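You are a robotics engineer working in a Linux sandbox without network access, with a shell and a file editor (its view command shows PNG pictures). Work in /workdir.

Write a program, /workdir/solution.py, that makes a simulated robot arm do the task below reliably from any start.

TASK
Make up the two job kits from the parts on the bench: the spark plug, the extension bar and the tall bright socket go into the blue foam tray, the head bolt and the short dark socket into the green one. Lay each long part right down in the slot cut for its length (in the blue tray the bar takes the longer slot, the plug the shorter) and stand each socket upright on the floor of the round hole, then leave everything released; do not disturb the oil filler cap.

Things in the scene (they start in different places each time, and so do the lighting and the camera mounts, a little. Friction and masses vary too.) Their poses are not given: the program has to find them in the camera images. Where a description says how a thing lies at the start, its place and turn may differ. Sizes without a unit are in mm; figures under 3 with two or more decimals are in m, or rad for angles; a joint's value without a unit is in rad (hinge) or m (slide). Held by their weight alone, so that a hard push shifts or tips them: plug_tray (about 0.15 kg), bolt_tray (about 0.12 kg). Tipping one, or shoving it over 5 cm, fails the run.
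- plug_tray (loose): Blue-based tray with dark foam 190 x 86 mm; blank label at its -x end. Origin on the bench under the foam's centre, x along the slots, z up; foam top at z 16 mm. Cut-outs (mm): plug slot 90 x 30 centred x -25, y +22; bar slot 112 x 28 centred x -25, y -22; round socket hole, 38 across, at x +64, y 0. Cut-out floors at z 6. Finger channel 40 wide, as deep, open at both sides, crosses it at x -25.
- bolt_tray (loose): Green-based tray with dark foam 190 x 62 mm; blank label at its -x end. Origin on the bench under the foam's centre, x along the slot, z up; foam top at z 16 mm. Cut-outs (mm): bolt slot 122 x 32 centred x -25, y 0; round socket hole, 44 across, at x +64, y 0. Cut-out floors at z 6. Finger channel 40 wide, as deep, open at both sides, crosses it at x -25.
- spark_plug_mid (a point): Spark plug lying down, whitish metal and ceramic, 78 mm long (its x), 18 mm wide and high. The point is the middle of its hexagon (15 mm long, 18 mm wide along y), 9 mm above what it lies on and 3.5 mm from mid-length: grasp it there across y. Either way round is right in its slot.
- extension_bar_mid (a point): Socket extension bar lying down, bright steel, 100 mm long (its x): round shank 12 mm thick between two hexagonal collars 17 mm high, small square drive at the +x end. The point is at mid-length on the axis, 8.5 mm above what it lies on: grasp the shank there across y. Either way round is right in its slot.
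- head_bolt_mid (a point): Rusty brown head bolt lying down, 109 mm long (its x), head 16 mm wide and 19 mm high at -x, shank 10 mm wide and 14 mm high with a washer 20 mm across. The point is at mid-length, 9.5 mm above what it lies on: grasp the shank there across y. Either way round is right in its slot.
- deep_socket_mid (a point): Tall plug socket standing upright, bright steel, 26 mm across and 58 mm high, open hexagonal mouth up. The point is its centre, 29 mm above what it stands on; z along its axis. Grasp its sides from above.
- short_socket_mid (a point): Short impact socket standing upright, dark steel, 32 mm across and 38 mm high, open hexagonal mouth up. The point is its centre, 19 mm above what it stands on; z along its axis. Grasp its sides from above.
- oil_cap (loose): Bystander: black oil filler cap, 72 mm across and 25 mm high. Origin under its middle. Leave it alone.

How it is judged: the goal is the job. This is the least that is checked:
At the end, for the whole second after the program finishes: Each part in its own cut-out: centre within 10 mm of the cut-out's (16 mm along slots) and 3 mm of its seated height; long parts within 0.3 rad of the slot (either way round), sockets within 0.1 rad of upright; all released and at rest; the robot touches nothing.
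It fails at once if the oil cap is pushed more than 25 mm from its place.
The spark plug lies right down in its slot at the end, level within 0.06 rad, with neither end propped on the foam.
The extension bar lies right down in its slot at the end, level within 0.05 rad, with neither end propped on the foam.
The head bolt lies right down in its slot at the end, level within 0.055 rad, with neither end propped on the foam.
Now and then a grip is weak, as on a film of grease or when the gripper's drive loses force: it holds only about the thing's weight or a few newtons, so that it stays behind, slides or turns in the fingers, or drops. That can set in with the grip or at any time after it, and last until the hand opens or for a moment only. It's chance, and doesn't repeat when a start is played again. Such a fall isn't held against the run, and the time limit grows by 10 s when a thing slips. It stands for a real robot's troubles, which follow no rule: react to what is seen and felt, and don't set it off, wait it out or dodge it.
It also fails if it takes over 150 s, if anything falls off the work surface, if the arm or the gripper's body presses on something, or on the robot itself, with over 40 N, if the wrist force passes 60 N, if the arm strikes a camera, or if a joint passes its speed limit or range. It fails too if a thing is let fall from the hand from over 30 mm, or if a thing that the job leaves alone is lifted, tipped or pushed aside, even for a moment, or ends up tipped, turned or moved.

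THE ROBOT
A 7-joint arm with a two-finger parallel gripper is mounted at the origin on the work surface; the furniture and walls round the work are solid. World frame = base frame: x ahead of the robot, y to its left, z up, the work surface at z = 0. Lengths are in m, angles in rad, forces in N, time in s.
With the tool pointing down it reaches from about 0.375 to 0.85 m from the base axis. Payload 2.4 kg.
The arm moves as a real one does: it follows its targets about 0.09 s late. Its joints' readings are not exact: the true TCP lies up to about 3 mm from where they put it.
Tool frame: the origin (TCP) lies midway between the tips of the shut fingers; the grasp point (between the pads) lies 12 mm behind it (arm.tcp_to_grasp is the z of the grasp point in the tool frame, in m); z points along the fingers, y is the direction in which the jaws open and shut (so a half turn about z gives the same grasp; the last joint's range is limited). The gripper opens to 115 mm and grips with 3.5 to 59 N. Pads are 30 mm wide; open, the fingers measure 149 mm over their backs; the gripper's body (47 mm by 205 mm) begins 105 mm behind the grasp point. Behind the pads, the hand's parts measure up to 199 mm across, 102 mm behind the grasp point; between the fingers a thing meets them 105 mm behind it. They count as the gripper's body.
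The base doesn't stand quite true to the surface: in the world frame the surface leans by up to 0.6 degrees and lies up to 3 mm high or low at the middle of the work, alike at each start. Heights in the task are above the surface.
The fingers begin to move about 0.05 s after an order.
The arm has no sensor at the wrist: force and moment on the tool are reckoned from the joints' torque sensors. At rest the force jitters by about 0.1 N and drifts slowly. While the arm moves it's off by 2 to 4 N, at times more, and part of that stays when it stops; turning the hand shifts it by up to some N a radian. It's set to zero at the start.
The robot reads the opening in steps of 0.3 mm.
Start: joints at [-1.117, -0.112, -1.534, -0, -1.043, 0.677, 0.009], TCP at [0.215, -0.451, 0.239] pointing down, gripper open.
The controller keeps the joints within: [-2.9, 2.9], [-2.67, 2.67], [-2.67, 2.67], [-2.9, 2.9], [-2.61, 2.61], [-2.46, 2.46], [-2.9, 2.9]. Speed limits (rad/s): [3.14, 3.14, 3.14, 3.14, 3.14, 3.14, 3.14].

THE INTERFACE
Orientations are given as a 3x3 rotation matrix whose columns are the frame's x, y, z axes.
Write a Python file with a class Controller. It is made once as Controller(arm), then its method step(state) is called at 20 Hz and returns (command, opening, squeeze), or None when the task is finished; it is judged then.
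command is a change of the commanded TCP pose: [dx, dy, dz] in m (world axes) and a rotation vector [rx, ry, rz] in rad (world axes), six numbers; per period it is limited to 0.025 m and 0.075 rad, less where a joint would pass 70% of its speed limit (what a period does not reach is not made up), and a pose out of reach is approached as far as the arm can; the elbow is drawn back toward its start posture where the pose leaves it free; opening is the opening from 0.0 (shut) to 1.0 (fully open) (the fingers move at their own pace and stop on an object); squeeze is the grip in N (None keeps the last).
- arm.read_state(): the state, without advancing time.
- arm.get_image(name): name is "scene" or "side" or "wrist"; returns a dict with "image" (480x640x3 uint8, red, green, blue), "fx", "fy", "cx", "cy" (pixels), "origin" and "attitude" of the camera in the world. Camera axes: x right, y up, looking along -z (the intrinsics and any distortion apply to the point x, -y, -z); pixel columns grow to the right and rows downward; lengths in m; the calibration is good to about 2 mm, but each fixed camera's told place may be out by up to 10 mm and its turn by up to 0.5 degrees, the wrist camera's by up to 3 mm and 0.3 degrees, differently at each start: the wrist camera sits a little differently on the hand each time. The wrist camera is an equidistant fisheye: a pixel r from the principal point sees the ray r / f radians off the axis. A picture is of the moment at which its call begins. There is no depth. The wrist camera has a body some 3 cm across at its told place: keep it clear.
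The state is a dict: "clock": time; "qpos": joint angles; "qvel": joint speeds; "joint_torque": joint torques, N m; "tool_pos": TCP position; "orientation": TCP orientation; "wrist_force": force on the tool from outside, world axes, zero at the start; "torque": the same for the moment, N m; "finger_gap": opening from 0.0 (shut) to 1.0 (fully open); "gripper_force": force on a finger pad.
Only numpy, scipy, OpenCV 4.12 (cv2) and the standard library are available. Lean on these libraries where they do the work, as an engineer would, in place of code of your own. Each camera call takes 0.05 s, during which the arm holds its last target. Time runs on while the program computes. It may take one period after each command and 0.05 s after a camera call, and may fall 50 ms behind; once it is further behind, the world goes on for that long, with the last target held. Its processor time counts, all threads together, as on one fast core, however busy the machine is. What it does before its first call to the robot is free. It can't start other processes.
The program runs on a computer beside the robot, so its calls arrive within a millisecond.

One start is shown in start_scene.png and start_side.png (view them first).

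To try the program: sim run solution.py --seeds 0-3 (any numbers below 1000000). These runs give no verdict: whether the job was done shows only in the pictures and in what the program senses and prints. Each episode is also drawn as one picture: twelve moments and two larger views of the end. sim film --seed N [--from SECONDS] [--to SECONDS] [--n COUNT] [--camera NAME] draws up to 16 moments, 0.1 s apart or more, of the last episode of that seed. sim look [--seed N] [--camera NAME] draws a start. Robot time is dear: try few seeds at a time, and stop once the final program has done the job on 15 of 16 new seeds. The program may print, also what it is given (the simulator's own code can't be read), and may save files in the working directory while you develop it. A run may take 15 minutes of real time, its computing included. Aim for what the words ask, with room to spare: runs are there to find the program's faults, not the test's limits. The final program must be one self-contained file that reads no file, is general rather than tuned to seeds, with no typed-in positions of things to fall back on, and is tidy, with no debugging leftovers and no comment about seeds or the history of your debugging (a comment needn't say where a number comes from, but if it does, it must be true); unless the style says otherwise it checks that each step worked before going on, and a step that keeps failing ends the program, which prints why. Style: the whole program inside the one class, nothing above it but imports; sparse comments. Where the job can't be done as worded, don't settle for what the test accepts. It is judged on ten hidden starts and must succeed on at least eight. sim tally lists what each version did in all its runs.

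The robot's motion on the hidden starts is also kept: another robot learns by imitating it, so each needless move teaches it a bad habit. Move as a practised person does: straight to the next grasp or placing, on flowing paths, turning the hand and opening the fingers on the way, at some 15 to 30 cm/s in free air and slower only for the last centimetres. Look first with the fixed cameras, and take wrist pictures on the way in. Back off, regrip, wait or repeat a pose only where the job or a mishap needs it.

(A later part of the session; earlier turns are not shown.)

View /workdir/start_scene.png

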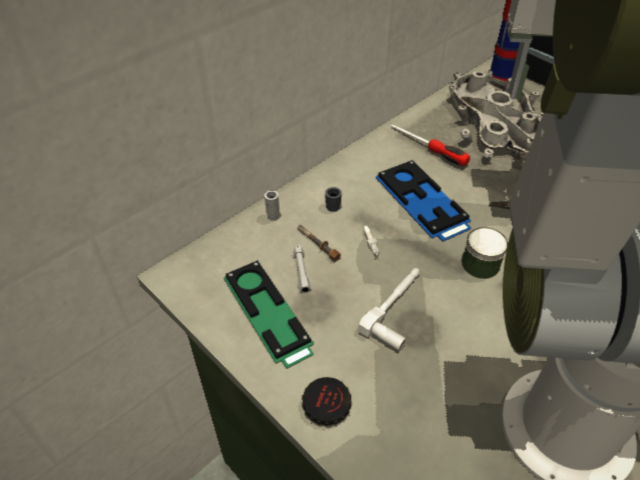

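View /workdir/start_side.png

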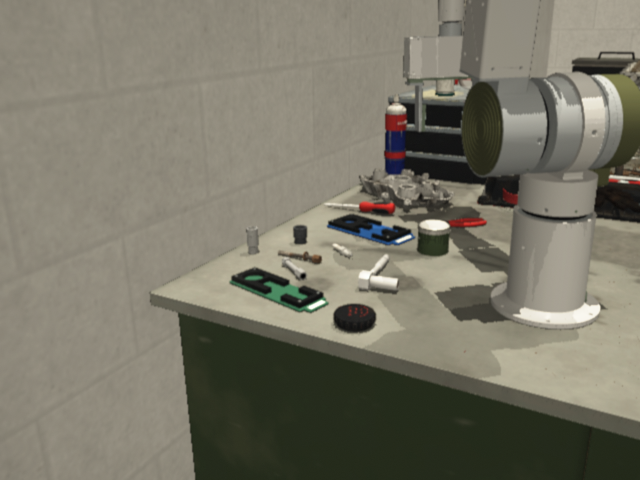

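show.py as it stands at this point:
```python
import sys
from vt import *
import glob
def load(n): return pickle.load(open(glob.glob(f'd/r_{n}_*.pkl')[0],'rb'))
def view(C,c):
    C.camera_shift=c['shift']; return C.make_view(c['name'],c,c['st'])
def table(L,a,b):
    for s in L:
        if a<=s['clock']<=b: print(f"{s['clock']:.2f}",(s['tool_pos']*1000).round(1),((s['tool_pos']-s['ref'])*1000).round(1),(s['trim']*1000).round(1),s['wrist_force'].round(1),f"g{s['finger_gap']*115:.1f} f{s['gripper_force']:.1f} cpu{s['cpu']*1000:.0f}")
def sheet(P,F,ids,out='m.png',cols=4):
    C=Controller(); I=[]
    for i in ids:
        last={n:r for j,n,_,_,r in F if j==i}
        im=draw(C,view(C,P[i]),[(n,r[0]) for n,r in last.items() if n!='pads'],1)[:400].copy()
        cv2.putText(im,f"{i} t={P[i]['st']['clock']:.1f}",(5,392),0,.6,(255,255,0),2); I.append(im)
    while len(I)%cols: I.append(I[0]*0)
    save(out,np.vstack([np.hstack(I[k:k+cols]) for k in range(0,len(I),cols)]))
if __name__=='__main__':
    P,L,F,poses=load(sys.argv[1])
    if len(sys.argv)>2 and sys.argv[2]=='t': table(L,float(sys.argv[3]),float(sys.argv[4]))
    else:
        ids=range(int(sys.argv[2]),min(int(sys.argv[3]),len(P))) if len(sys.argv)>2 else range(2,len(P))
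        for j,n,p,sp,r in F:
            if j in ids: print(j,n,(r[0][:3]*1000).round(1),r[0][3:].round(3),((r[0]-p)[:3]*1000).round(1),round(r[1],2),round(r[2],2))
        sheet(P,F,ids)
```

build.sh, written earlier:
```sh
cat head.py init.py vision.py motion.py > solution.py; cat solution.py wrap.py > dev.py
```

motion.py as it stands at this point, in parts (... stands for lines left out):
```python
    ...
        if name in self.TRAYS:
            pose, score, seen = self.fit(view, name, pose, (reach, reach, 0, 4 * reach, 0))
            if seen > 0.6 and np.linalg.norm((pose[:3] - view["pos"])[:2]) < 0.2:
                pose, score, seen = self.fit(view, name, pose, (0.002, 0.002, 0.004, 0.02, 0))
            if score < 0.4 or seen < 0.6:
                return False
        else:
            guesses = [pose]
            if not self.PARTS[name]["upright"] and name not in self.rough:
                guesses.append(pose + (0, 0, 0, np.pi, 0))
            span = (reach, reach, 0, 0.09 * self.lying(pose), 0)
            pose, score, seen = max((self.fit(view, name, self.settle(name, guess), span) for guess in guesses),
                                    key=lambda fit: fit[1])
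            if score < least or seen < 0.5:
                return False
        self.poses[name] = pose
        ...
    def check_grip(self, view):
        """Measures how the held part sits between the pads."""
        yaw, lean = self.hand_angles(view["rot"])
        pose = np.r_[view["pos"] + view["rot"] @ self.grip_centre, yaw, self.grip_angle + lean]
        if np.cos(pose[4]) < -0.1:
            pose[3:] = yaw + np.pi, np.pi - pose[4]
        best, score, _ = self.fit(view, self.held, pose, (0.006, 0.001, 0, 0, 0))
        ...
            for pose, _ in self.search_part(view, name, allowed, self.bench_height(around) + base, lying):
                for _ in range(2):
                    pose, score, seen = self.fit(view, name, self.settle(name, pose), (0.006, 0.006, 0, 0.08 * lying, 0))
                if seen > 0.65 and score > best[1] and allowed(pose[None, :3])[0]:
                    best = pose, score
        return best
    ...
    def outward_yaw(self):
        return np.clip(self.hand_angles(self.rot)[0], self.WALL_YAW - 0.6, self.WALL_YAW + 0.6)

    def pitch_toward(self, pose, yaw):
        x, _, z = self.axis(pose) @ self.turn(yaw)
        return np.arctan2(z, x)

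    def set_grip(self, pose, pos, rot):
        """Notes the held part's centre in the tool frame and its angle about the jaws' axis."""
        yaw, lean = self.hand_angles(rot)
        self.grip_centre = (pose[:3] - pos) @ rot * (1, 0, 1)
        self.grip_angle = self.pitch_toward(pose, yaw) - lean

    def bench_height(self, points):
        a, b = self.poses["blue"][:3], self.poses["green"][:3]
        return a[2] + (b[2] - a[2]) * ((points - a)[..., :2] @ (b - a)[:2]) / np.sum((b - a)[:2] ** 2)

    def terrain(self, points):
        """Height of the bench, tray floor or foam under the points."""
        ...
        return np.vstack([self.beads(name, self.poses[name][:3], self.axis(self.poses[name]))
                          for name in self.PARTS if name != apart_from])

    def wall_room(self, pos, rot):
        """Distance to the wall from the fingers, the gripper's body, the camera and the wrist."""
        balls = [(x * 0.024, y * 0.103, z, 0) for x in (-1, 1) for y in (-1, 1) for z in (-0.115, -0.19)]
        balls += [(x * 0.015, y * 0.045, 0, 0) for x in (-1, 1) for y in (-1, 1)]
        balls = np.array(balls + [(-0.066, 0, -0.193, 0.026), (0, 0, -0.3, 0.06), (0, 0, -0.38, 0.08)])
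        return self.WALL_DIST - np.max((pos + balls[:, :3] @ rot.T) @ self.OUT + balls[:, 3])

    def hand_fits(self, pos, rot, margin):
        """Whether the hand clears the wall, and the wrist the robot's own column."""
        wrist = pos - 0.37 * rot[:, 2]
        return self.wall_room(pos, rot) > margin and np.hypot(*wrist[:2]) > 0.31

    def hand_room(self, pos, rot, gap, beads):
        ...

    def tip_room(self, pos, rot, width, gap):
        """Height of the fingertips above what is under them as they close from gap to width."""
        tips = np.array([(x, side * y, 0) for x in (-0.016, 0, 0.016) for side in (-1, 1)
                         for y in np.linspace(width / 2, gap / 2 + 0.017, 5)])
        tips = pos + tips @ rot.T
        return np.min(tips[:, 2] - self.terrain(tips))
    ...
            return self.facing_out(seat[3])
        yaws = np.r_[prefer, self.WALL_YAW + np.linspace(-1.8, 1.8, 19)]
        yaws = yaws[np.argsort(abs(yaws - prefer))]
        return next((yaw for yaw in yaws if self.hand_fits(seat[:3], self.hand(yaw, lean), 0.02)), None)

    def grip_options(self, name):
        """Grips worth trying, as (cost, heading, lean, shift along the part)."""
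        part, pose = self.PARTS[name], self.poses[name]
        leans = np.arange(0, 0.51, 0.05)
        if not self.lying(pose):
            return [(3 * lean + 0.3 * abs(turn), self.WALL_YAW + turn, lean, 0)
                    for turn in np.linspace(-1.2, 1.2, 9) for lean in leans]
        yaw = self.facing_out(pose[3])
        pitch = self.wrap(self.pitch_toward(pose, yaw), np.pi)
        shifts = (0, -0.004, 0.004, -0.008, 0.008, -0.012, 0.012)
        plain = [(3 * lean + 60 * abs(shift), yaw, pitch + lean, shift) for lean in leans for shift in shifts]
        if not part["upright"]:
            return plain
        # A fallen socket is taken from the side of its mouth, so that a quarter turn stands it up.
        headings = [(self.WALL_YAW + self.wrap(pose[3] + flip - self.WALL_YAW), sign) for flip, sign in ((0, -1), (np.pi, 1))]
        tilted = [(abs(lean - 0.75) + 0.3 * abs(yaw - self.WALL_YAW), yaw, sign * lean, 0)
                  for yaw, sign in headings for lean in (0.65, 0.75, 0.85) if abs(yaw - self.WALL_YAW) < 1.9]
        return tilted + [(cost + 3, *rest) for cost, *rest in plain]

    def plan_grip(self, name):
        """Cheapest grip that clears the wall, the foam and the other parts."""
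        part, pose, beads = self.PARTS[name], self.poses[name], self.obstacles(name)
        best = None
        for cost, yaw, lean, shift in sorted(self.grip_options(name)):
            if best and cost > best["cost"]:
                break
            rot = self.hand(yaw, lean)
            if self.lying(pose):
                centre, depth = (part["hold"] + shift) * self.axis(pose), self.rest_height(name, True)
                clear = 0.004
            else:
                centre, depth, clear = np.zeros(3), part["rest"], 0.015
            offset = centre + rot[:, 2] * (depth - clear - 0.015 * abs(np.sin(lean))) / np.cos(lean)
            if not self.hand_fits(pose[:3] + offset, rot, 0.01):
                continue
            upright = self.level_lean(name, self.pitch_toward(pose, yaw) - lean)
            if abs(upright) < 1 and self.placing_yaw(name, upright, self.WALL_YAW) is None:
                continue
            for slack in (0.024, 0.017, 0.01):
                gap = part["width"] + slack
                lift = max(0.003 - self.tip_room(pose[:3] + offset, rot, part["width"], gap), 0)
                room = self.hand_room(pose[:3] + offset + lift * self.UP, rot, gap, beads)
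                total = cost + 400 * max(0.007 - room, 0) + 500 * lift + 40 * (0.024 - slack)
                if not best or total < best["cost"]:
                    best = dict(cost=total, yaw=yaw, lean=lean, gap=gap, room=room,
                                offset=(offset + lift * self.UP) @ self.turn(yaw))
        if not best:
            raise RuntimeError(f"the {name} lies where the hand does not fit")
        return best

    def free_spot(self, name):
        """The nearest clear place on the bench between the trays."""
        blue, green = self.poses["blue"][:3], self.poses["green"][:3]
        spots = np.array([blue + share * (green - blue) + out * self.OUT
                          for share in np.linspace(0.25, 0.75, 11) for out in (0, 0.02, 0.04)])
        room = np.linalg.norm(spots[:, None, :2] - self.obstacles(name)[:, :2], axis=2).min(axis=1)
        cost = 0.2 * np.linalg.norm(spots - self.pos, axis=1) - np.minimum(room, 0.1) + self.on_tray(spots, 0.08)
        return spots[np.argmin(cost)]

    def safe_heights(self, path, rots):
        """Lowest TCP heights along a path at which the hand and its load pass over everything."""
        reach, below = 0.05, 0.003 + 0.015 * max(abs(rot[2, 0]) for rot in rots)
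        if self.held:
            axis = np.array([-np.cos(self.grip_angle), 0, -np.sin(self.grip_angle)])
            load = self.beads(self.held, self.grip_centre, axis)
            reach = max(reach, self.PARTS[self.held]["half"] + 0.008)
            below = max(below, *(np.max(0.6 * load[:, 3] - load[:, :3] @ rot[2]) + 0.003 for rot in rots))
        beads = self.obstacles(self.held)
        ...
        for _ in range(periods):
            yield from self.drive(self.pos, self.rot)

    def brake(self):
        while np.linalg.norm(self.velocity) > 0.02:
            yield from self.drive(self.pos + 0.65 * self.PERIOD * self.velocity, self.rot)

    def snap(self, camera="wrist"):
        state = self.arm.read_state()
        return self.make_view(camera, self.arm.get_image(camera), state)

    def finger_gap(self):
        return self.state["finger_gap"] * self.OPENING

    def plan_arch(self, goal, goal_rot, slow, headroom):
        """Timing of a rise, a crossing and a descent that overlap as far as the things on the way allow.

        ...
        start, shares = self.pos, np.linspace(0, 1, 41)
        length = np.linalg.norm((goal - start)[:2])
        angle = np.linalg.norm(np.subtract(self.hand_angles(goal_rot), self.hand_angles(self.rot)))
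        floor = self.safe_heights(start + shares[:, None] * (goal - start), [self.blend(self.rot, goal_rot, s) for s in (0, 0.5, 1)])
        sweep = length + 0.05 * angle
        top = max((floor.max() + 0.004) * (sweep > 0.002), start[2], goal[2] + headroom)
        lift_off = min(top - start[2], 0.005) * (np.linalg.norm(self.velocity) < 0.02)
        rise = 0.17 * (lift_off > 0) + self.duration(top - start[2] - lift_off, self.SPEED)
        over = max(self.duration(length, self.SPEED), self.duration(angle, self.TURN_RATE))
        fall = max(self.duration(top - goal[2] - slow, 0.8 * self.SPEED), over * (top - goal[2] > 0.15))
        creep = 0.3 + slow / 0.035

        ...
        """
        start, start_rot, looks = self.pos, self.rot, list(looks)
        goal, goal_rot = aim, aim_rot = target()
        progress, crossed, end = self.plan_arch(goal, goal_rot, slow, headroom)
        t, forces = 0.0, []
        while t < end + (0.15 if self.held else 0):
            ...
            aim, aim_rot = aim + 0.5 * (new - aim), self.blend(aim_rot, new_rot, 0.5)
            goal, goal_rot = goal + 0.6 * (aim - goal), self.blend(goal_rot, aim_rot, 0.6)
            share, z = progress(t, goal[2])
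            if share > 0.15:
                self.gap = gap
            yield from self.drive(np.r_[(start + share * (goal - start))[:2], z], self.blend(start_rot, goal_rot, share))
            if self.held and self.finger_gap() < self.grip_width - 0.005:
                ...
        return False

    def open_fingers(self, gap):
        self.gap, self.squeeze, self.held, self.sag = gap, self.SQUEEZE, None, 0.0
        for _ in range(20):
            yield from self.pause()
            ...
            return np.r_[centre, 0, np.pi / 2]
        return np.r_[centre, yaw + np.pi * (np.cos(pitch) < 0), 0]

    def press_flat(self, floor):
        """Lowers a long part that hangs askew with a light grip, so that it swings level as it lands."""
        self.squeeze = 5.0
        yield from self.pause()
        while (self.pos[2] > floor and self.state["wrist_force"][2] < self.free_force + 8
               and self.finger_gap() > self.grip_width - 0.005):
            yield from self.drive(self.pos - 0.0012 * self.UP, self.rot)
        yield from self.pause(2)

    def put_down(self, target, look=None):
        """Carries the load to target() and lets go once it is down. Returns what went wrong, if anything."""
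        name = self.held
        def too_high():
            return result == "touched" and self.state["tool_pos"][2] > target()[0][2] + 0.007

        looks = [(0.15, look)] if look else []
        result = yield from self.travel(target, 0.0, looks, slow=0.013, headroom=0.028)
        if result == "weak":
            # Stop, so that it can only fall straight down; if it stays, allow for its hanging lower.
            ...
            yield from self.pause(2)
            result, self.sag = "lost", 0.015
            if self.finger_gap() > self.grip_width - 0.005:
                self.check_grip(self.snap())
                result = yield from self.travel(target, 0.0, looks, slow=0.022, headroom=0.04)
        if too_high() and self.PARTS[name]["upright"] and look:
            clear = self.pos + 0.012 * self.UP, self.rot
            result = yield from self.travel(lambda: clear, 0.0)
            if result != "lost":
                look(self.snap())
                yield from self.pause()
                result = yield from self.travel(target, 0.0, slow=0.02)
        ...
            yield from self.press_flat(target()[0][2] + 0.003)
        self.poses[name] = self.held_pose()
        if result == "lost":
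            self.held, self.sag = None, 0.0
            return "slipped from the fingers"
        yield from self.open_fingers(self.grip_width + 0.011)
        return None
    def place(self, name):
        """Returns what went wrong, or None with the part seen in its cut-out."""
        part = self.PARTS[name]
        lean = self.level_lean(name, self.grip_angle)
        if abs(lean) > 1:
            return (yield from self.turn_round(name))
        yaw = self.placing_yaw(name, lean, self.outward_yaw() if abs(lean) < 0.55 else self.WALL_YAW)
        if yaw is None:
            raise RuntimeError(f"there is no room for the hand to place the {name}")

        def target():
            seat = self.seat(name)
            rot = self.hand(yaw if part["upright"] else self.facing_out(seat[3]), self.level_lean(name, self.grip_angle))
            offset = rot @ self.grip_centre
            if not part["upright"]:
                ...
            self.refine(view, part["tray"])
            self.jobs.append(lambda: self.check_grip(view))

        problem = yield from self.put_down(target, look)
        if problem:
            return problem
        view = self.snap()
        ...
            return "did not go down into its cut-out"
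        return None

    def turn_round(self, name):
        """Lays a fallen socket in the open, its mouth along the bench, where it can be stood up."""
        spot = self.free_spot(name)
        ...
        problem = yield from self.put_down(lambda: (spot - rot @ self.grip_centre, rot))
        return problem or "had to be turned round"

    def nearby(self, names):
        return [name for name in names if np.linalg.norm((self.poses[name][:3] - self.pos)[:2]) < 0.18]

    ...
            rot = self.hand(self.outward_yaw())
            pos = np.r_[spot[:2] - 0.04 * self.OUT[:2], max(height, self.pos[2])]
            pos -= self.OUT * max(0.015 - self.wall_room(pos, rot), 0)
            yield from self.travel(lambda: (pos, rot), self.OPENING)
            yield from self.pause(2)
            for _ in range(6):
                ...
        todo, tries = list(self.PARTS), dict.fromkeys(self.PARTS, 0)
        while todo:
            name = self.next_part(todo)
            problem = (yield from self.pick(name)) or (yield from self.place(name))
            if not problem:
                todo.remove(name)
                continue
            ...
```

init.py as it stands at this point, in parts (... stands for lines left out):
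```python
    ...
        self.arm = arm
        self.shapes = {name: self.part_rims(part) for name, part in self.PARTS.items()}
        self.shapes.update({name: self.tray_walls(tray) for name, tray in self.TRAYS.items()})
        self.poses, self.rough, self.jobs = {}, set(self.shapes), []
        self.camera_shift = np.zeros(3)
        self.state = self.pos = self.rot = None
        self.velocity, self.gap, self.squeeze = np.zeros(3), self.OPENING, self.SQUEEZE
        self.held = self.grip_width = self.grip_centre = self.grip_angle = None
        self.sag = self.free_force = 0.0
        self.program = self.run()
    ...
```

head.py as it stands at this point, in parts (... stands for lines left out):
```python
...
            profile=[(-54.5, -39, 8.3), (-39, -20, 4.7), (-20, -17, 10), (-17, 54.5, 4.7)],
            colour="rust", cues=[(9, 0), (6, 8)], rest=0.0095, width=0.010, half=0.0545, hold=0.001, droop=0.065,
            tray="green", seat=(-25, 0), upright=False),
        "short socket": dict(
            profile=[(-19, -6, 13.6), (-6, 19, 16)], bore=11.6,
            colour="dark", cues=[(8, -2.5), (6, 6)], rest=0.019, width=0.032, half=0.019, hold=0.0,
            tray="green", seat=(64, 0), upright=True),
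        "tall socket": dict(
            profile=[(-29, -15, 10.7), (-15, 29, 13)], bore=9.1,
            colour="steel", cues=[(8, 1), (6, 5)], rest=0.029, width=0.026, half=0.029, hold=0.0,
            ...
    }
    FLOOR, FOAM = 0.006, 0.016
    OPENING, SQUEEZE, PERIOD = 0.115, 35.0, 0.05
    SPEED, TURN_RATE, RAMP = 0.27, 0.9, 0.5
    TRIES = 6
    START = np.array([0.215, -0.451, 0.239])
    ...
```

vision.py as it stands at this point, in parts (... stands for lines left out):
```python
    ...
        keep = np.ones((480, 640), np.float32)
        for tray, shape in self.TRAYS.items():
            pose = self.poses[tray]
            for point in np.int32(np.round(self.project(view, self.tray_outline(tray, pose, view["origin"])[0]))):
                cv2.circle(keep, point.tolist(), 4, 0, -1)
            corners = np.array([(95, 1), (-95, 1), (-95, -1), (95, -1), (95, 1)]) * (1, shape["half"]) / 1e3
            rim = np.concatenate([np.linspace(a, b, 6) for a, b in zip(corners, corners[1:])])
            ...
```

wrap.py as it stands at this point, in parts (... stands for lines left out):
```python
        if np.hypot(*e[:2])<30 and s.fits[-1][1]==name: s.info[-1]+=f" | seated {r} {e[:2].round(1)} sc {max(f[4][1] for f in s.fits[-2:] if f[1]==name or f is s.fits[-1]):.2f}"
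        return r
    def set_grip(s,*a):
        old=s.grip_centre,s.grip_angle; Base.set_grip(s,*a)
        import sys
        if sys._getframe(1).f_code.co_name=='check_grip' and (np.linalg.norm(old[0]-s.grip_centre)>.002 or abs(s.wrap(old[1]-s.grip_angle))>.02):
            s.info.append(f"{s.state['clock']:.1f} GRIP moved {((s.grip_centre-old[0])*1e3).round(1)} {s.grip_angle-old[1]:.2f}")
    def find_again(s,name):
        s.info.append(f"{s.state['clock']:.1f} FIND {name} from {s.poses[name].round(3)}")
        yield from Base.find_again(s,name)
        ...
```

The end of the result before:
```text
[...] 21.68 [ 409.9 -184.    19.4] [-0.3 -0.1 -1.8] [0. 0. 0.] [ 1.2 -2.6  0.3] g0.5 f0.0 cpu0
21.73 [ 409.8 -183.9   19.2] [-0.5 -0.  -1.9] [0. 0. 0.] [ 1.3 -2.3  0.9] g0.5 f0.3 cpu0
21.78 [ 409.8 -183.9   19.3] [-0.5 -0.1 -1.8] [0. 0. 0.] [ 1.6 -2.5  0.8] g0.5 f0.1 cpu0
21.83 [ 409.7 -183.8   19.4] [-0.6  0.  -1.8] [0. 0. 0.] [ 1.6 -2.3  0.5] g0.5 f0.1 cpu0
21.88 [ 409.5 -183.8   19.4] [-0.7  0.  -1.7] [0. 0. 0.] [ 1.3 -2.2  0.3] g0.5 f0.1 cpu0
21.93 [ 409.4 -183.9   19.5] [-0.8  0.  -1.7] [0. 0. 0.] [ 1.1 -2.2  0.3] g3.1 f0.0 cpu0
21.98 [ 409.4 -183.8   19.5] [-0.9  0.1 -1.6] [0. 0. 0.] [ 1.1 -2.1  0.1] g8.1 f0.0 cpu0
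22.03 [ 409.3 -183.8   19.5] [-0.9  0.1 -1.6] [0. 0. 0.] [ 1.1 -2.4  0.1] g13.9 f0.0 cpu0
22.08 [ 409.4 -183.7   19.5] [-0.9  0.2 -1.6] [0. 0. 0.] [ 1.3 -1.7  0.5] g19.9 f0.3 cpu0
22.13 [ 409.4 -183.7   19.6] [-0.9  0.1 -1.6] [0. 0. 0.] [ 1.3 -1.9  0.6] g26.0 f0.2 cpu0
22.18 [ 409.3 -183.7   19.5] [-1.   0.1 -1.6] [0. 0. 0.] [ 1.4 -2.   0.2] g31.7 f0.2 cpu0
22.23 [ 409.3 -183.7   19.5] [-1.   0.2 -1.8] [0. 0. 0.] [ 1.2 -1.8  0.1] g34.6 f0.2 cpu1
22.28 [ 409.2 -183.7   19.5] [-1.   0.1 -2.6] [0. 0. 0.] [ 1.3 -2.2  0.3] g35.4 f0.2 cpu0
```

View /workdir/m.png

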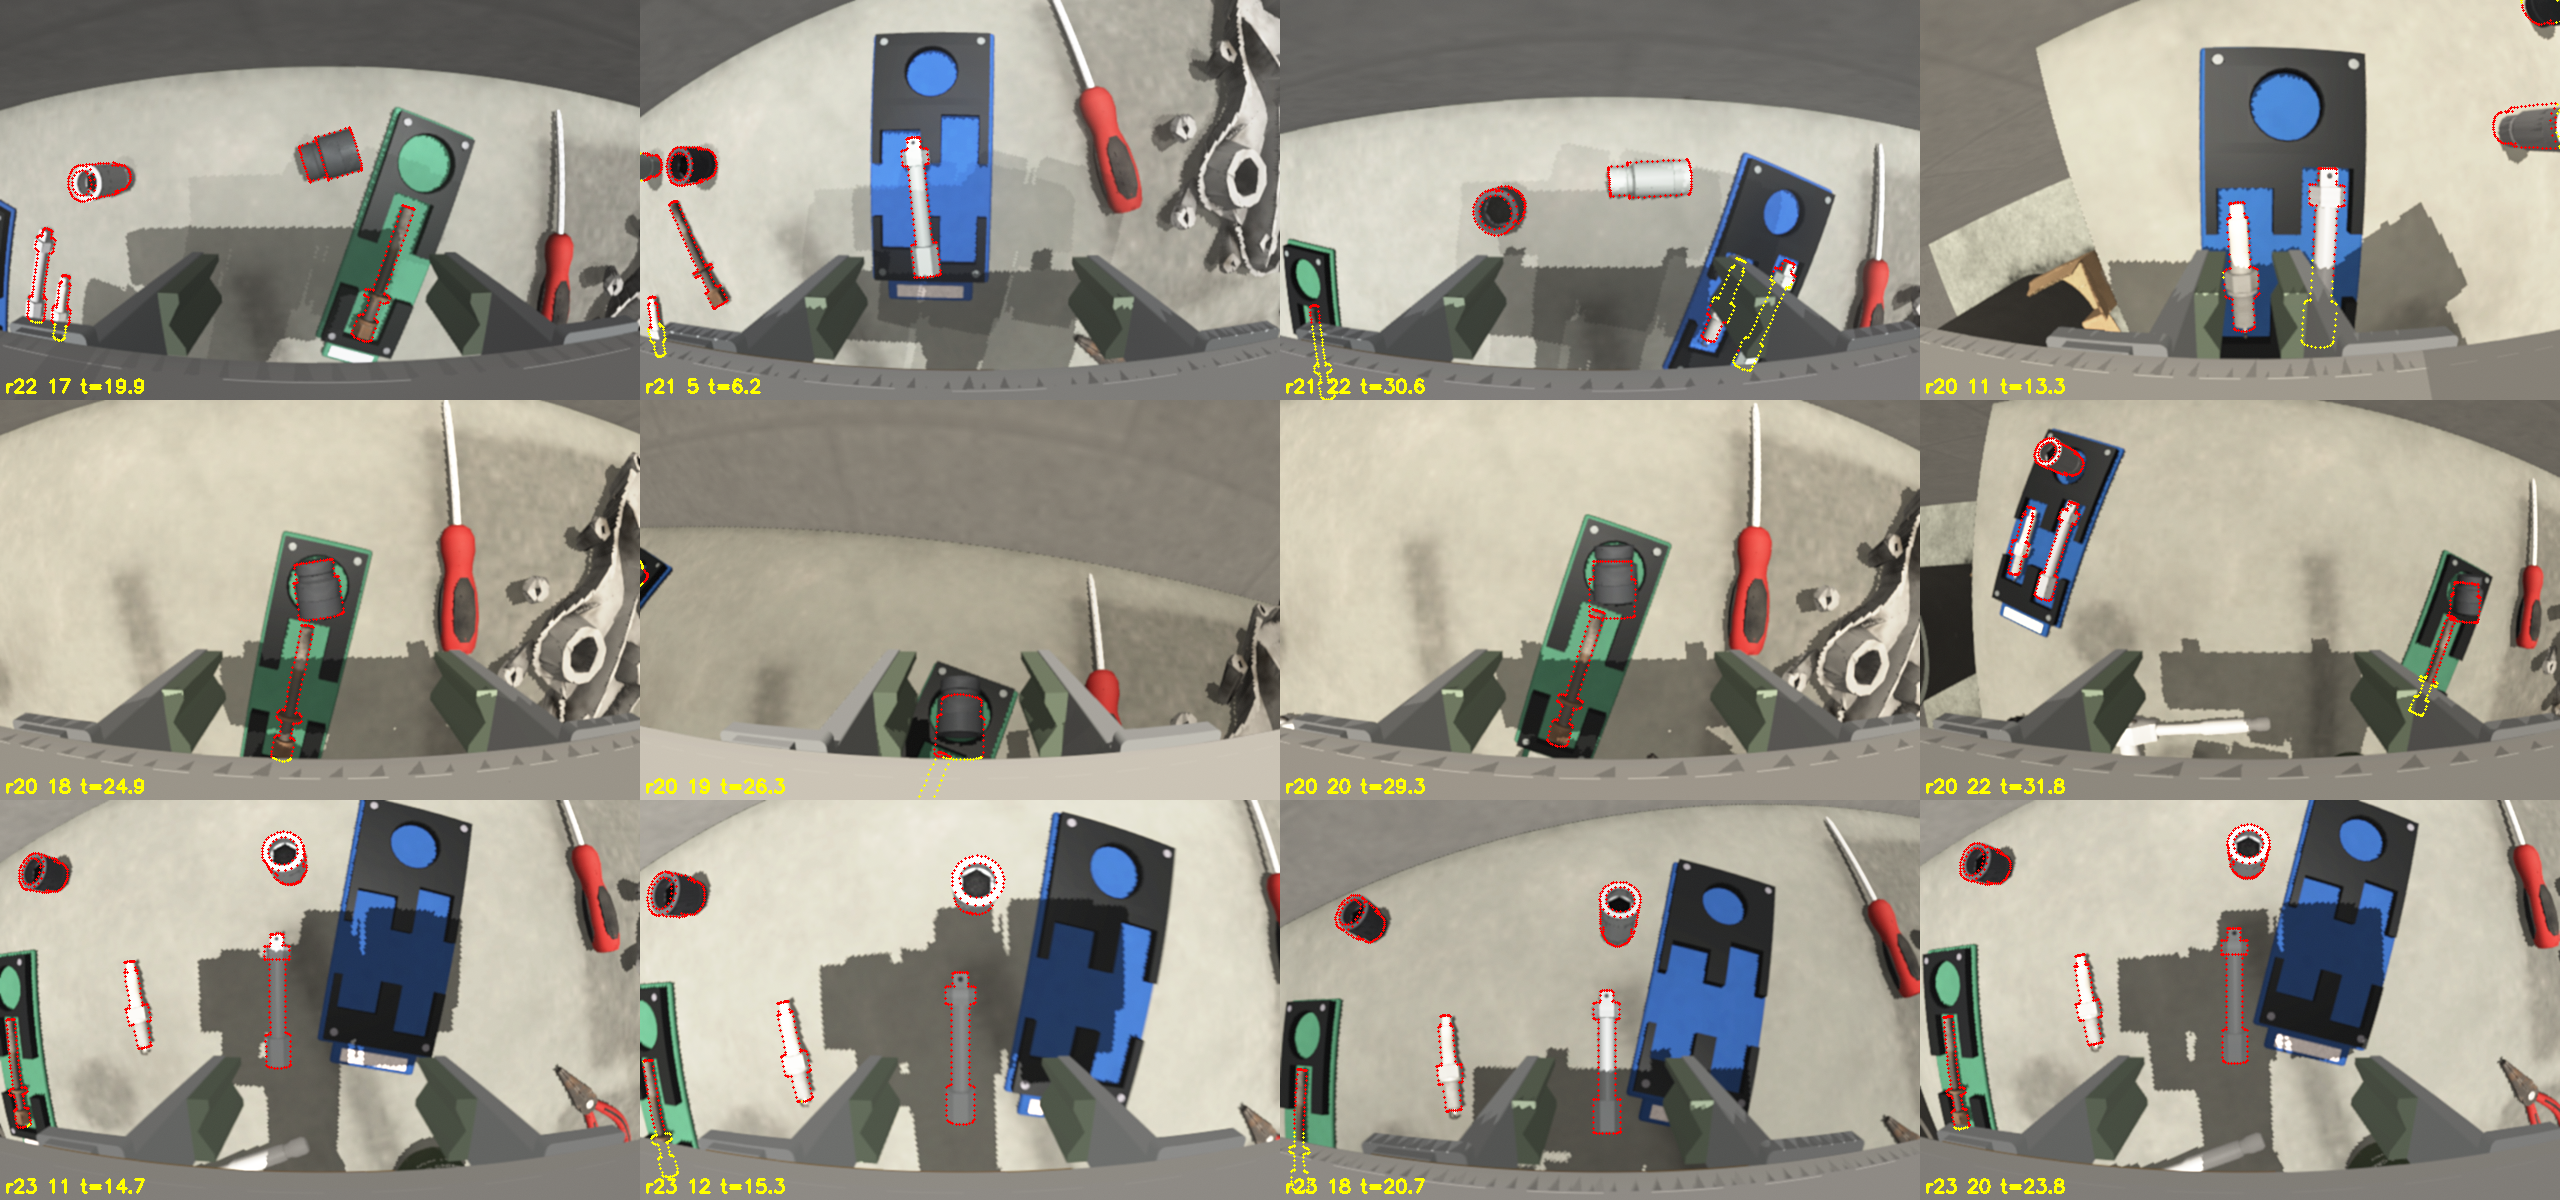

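```bash
cd /workdir; python3 - <<'E'
s=open('motion.py').read()
def rep(a,b):
    global s
    assert a in s,a
    s=s.replace(a,b)
def span(a,b,new):
    global s
    i=s.index(a); j=s.index(b,i); s=s[:i]+new+s[j:]
# refine
rep('''                pose, score, seen = self.fit(view, name, pose, (0.002, 0.002, 0.004, 0.02, 0))
            if score < 0.4 or seen < 0.6:
                return False
''','''                pose, score, seen = self.fit(view, name, pose, (0.002, 0.002, 0.004, 0.02, 0))
            if score < 0.4 or seen < 0.6:
                return False
            if np.linalg.norm((pose[:3] - view["pos"])[:2]) < 0.2:
                self.seen_close.add(name)
''')
span("            guesses = [pose]","            if score < least",'''            if not (self.PARTS[name]["upright"] and self.lying(pose) and self.on_tray(pose[None, :3], 0.01)[0]):
                pose = self.settle(name, pose)
            guesses = [pose]
            if not self.PARTS[name]["upright"] and name not in self.rough:
                guesses.append(np.r_[pose[:3], pose[3] + np.pi, -pose[4]])
            span = (reach, reach, 0, 0.09 * self.lying(pose), 0)
            pose, score, seen = max((self.fit(view, name, guess, span) for guess in guesses), key=lambda fit: fit[1])
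''')
rep('''                if seen > 0.65 and score''','''                if part["upright"] and lying and self.on_tray(pose[None, :3], 0.01)[0]:
                    tipped = [self.fit(view, name, np.r_[pose[:4], pitch], (0.008, 0.003, 0.004, 0.06, 0.12)) for pitch in (-0.5, -0.2, 0.2, 0.5)]
                    pose, score, seen = max([(pose, score, seen)] + tipped, key=lambda fit: fit[1] - 0.08 * abs(fit[0][4] - pose[4]))
                if seen > 0.65 and score''')
rep("self.grip_angle + lean]\n        if np.cos","self.grip_angle() + lean]\n        if np.cos")
span("    def pitch_toward","    def bench_height",'''    def set_grip(self, pose, pos, rot):
        """Notes the held part's centre and axis in the tool frame."""
        self.grip_centre, self.grip_axis = (pose[:3] - pos) @ rot * (1, 0, 1), self.axis(pose) @ rot

    def grip_angle(self, axis=None):
        """Pitch of a part's axis, given in the tool frame, when the hand points straight down."""
        x, _, z = self.grip_axis if axis is None else axis
        return np.arctan2(-z, -x)

''')
rep("def wall_room(self, pos, rot):","def wall_room(self, pos, rot, gap=0.04):")
rep("(x * 0.015, y * 0.045, 0, 0)","(x * 0.015, y * (gap / 2 + 0.016), 0, 0)")
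rep("def hand_fits(self, pos, rot, margin):","def hand_fits(self, pos, rot, gap, margin):"); rep("self.wall_room(pos, rot) > margin","self.wall_room(pos, rot, gap) > margin")
rep("self.hand(yaw, lean), 0.02))","self.hand(yaw, lean), 0.05, 0.02))")
rep("for x in (-0.016, 0, 0.016) for side in (-1, 1)\n                         for y in np.linspace(width / 2, gap / 2 + 0.017, 5)]","for x in (-0.0155, 0, 0.0155) for side in (-1, 1)\n                         for y in np.linspace(width / 2, gap / 2 + 0.016, 5)]")
span("    def grip_options","    def free_spot",'''    def grip_options(self, name):
        """Grips worth trying, as (cost, heading, lean, shift along the heading, width between the pads)."""
        part, pose = self.PARTS[name], self.poses[name]
        width, leans = part["width"], np.r_[np.arange(0, 0.41, 0.05), 0.5, 0.6, 0.7, 0.8]
        if not self.lying(pose):
            return [(3 * lean + 0.3 * abs(turn), self.WALL_YAW + turn, lean, 0, width)
                    for turn in np.linspace(-1.2, 1.2, 9) for lean in leans]
        yaw, shifts = self.facing_out(pose[3]), (0, -0.004, 0.004, -0.008, 0.008)
        pitch = 0 if part["upright"] else pose[4] * np.cos(pose[3] - yaw)
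        options = [(3 * part["upright"] + 3 * lean + 60 * abs(shift), yaw, pitch + lean, shift, width)
                   for lean in leans for shift in shifts]
        # Taking it by its ends only serves to move it into the open.
        options += [(4 + 3 * lean + 60 * abs(shift), self.facing_out(yaw + np.pi / 2), lean, shift, 2 * part["half"])
                    for lean in leans for shift in shifts]
        if part["upright"]:
            # A fallen socket is taken from the side of its mouth, so that a quarter turn stands it up.
            for flip, sign in ((0, -1), (np.pi, 1)):
                turn = self.wrap(pose[3] + flip - self.WALL_YAW)
                options += [(abs(lean - 0.75) + 0.3 * abs(turn), self.WALL_YAW + turn, sign * lean, 0, width)
                            for lean in (0.65, 0.75, 0.85) if abs(turn) < 1.9]
        return options

    def plan_grip(self, name):
        """Cheapest grip that bites deep enough and clears the wall, the foam and the other parts."""
        part, pose, beads = self.PARTS[name], self.poses[name], self.obstacles(name)
        lying, axis = self.lying(pose), self.axis(pose)
        middle_line = np.linspace(-0.7, 0.7, 15)[:, None] * part["half"] * axis
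        depth = self.rest_height(name, lying) - (0.004 if lying else 0.015)
        best = None
        for cost, yaw, lean, shift, width in sorted(self.grip_options(name)):
            if best and cost > best["cost"]:
                break
            rot, by_ends = self.hand(yaw, lean), width > part["width"]
            offset = (part["hold"] * axis * (not by_ends) + shift * self.turn(yaw)[:, 0]
                      + rot[:, 2] * (depth - 0.015 * abs(np.sin(lean))) / np.cos(lean))
            final_lean = self.level_lean(name, self.grip_angle(axis @ rot))
            if not self.hand_fits(pose[:3] + offset, rot, width + 0.02, 0.01):
                continue
            direct = not by_ends and abs(final_lean) < 1 and self.placing_yaw(name, final_lean, self.WALL_YAW) is not None
            if not (direct or lying):
                continue
            for slack in (0.024, 0.017, 0.012, 0.008):
                gap = min(width + slack, self.OPENING)
                lifted = offset + self.UP * max(0.0025 - self.tip_room(pose[:3] + offset, rot, width, gap), 0)
                room = self.hand_room(pose[:3] + lifted, rot, gap, beads)
                x, _, z = ((middle_line - lifted) @ rot).T
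                bite = np.max(np.minimum(0.015 - abs(x), -z)) + 0.3 * part["width"] * by_ends
                total = (cost + 400 * max(0.007 - room, 0) + 400 * max(0.3 * part["width"] - bite, 0)
                         + 20 * (bite < 0.001) + 10 * (room < -0.002) + 50 * (0.024 - slack))
                if not best or total < best["cost"]:
                    best = dict(cost=total, yaw=yaw, lean=lean, width=width, gap=gap, room=room,
                                direct=direct, offset=lifted @ self.turn(yaw))
        if not best:
            raise RuntimeError(f"the {name} lies where the hand does not fit")
        return best

''')
rep('''            axis = np.array([-np.cos(self.grip_angle), 0, -np.sin(self.grip_angle)])
            load = self.beads(self.held, self.grip_centre, axis)
''','''            load = self.beads(self.held, self.grip_centre, self.grip_axis)
''')
rep("reach, below = 0.05, 0.003","reach, below = max(0.05, gap / 2 + 0.025), 0.003"); rep("def safe_heights(self, path, rots):","def safe_heights(self, path, rots, gap):")
rep('''        floor = self.safe_heights(start + shares[:, None] * (goal - start), [self.blend(self.rot, goal_rot, s) for s in (0, 0.5, 1)])
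''','''        rots = [self.blend(self.rot, goal_rot, share) for share in (0, 0.5, 1)]
        floor = self.safe_heights(start + shares[:, None] * (goal - start), rots, max(gap, self.finger_gap()))
''')
rep("def plan_arch(self, goal, goal_rot, slow, headroom):","def plan_arch(self, goal, goal_rot, gap, slow, headroom):"); rep("self.plan_arch(goal, goal_rot, slow","self.plan_arch(goal, goal_rot, gap, slow")
rep('''        fall = max(self.duration(top''','''        if not self.held:
            over = max(over, 0.3 + abs(gap - self.finger_gap()) / self.FINGER_SPEED)
        fall = max(self.duration(top''')
rep("if share > 0.15:\n","if share > 0.15 or gap < self.gap:\n")
rep('''    def brake(self):
''','''    def brake(self):
        """Stops smoothly across, but at once on the way down."""
        if self.velocity[2] < 0:
            yield from self.drive(np.r_[self.pos[:2], self.state["tool_pos"][2]], self.rot)
            self.velocity = np.zeros(3)
''')
span("    def pick(","    def press_flat",'''    def pick(self, name, plan):
        """Returns what went wrong, or None with the part in hand."""
        first_yaw = self.poses[name][3]

        def target():
            pose = self.poses[name]
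            yaw = plan["yaw"] + self.wrap(pose[3] - first_yaw, np.pi)
            return pose[:3] + self.turn(yaw) @ plan["offset"], self.hand(yaw, plan["lean"])

        looks = [(0.75, self.refine_survey)] if self.rough == self.poses.keys() else []
        looks.append((0.15, lambda view: self.refine(view, name, 0.011)))
        result = yield from self.travel(target, plan["gap"], looks, slow=0.007, headroom=0.04)
        if result == "unseen":
            return "was not where it was expected"
        if result == "touched" and self.state["tool_pos"][2] > target()[0][2] + 0.004:
            return "could not be reached"
        firm = yield from self.close_fingers()
        if not firm and abs(self.finger_gap() - plan["width"]) < 0.005:
            yield from self.open_fingers(plan["width"] + 0.008)
            firm = yield from self.close_fingers()
        if not firm or not -0.006 < self.finger_gap() - plan["width"] < 0.012:
            yield from self.open_fingers(plan["gap"])
            return "was not gripped"
        self.held, self.grip_width = name, min(self.finger_gap(), plan["width"])
        self.set_grip(self.poses[name], self.state["tool_pos"], self.state["orientation"])
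        return None

    def held_pose(self):
        """The pose in which the load would rest if let go here."""
        centre = self.state["tool_pos"] + self.state["orientation"] @ self.grip_centre
        x, y, z = self.state["orientation"] @ self.grip_axis
        if self.PARTS[self.held]["upright"] and z > 0.7:
            return np.r_[centre, 0, np.pi / 2]
        return np.r_[centre, np.arctan2(y, x), 0]

''')
rep("self.gap, self.squeeze, self.held, self.sag = gap,","gap = min(gap, self.OPENING)\n        self.gap, self.squeeze, self.held, self.sag = gap,")
rep('''            yield from self.drive(self.pos - 0.0012 * self.UP, self.rot)
        yield from self.pause(2)
''','''            yield from self.drive(self.pos - 0.001 * self.UP, self.rot)
        yield from self.brake()
''')
rep("def put_down(self, target, look=None):","def put_down(self, target, looks=()):")
rep('''        looks = [(0.15, look)] if look else []
''','')
rep('''                self.check_grip(self.snap())
''','''                if looks:
                    self.check_grip(self.snap())
''')
rep('["upright"] and look:','["upright"] and looks:'); rep("                look(self.snap())","                looks[-1][1](self.snap())")
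rep("self.held, self.sag = None, 0.0\n            return","self.held, self.sag, self.gap = None, 0.0, self.finger_gap()\n            return")
rep('''        lean = self.level_lean(name, self.grip_angle)
        if abs(lean) > 1:
            return (yield from self.turn_round(name))
''','''        lean = self.level_lean(name, self.grip_angle())
''')
rep("self.level_lean(name, self.grip_angle))","self.level_lean(name, self.grip_angle()))")
rep('''        problem = yield from self.put_down(target, look)
''','''        def look_ahead(view):
            self.refine(view, part["tray"])

        looks = [(0.6, look_ahead)] if part["upright"] and part["tray"] not in self.seen_close else []
        problem = yield from self.put_down(target, looks + [(0.15, look)])
''')
span("    def turn_round","    def nearby",'''    def move_to_open(self, name):
        """Lays a part that could not be taken as its cut-out needs in the open, a socket along the bench."""
        spot = self.free_spot(name)
        spot[2] = self.bench_height(spot) + self.rest_height(name, True) - 0.0015
        yaw, lean = self.hand_angles(self.rot)
        by_ends = abs(self.grip_axis[1]) > 0.7
        if not by_ends:
            lean = self.wrap(-self.grip_angle(), np.pi)
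        if self.PARTS[name]["upright"]:
            yaw = self.WALL_YAW + (not by_ends) * np.copysign(np.pi / 2, yaw - self.WALL_YAW)
        rot = self.hand(yaw, lean)
        problem = yield from self.put_down(lambda: (spot - rot @ self.grip_centre, rot))
        return problem or "had to be moved into the open"

''')
rep("yield from self.travel(lambda: (pos, rot), self.OPENING)","yield from self.travel(lambda: (pos, rot), 0.09)")
rep('''            problem = (yield from self.pick(name)) or (yield from self.place(name))
''','''            plan = self.plan_grip(name)
            problem = yield from self.pick(name, plan)
            if not problem:
                problem = yield from (self.place if plan["direct"] else self.move_to_open)(name)
''')
open('motion.py','w').write(s)
s=open('init.py').read()
rep("self.grip_angle = None","self.grip_axis = None"); rep("self.poses, self.rough, self.jobs = {}, set(self.shapes), []","self.poses, self.jobs = {}, []\n        self.rough, self.seen_close = set(self.shapes), set()")
open('init.py','w').write(s)
s=open('head.py').read()
rep("SPEED, TURN_RATE, RAMP = 0.27, 0.9, 0.5","SPEED, TURN_RATE, FINGER_SPEED, RAMP = 0.27, 0.9, 0.115, 0.5")
open('head.py','w').write(s)
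s=open('vision.py').read()
rep('''            for point in np.int32(np.round(self.project(view, self.tray_outline(tray, pose, view["origin"])[0]))):
''','''            slots = self.tray_outline(tray, pose, view["origin"])[0][self.shapes[tray][0][:, 0] < 0.04]
            for point in np.int32(np.round(self.project(view, slots))):
''')
open('vision.py','w').write(s)
s=open('wrap.py').read()
s=s.replace("old=s.grip_centre,s.grip_angle;","old=s.grip_centre,(s.grip_angle() if s.grip_axis is not None else 0);").replace("old[1]-s.grip_angle)","old[1]-s.grip_angle())").replace("s.grip_angle-old","s.grip_angle()-old")
s=s.replace("    def find_again","""    def pick(s,name,plan):
        if plan['cost']>1.3: s.info.append(f"{s.state['clock']:.1f} PLAN {name} "+' '.join(f'{k}={np.round(v,3)}' for k,v in plan.items()))
        return (yield from Base.pick(s,name,plan))
    def find_again""",1)
open('wrap.py','w').write(s)
E
sh build.sh; cat > t9.py <<'E'
from show import *
C=Controller(); I=[]
for run,j,n in ((22,17,'short socket'),(21,22,'tall socket'),(20,18,'short socket'),(20,20,'short socket'),(23,11,'extension bar'),(23,20,'extension bar'),(21,5,'extension bar'),(22,12,'spark plug')):
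    P,L,F,_=load(run); C.poses=dict(P[j]['poses']); v=view(C,P[j]); t=time.process_time()
    p,s=C.locate(v,n,C.poses[n][:3],.13); t1=time.process_time(); C.poses[n]=p; pl=C.plan_grip(n)
    print(run,n,p,round(s,2),{k:np.round(x,3).tolist() for k,x in pl.items()},round(t1-t,2),round(time.process_time()-t1,3)); I.append(draw(C,v,[(n,p)],1)[:400])
save('m.png',np.vstack([np.hstack(I[:4]),np.hstack(I[4:])]))
for k,c in enumerate(pickle.load(open('looks.pkl','rb'))):
    C=Controller(); C.survey(C.make_view('scene',c,c['st'])); t=time.process_time()
    o=[(n,C.plan_grip(n)) for n in C.PARTS]; t=time.process_time()-t
    o=[f"{n} c{p['cost']:.1f} room{p['room']*1e3:.0f} lean{p['lean']:.2f} slack{(p['gap']-p['width'])*1e3:.0f} {p['direct']}" for n,p in o if p['cost']>1.1]
    if o or t>.03: print(k,round(t,3),o)
E
python3 t9.py
```

View /workdir/m.png

```text
Traceback (most recent call last):
  File "/workdir/t9.py", line 6, in <module>
    print(run,n,p,round(s,2),{k:np.round(x,3).tolist() for k,x in pl.items()},round(t1-t,2),round(time.process_time()-t1,3)); I.append(draw(C,v,[(n,p)],1)[:400])
                                ~~~~~~~~^^^^^
numpy._core._exceptions._UFuncOutputCastingError: Cannot cast ufunc 'multiply' output from dtype('float64') to dtype('bool') with casting rule 'same_kind'
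```

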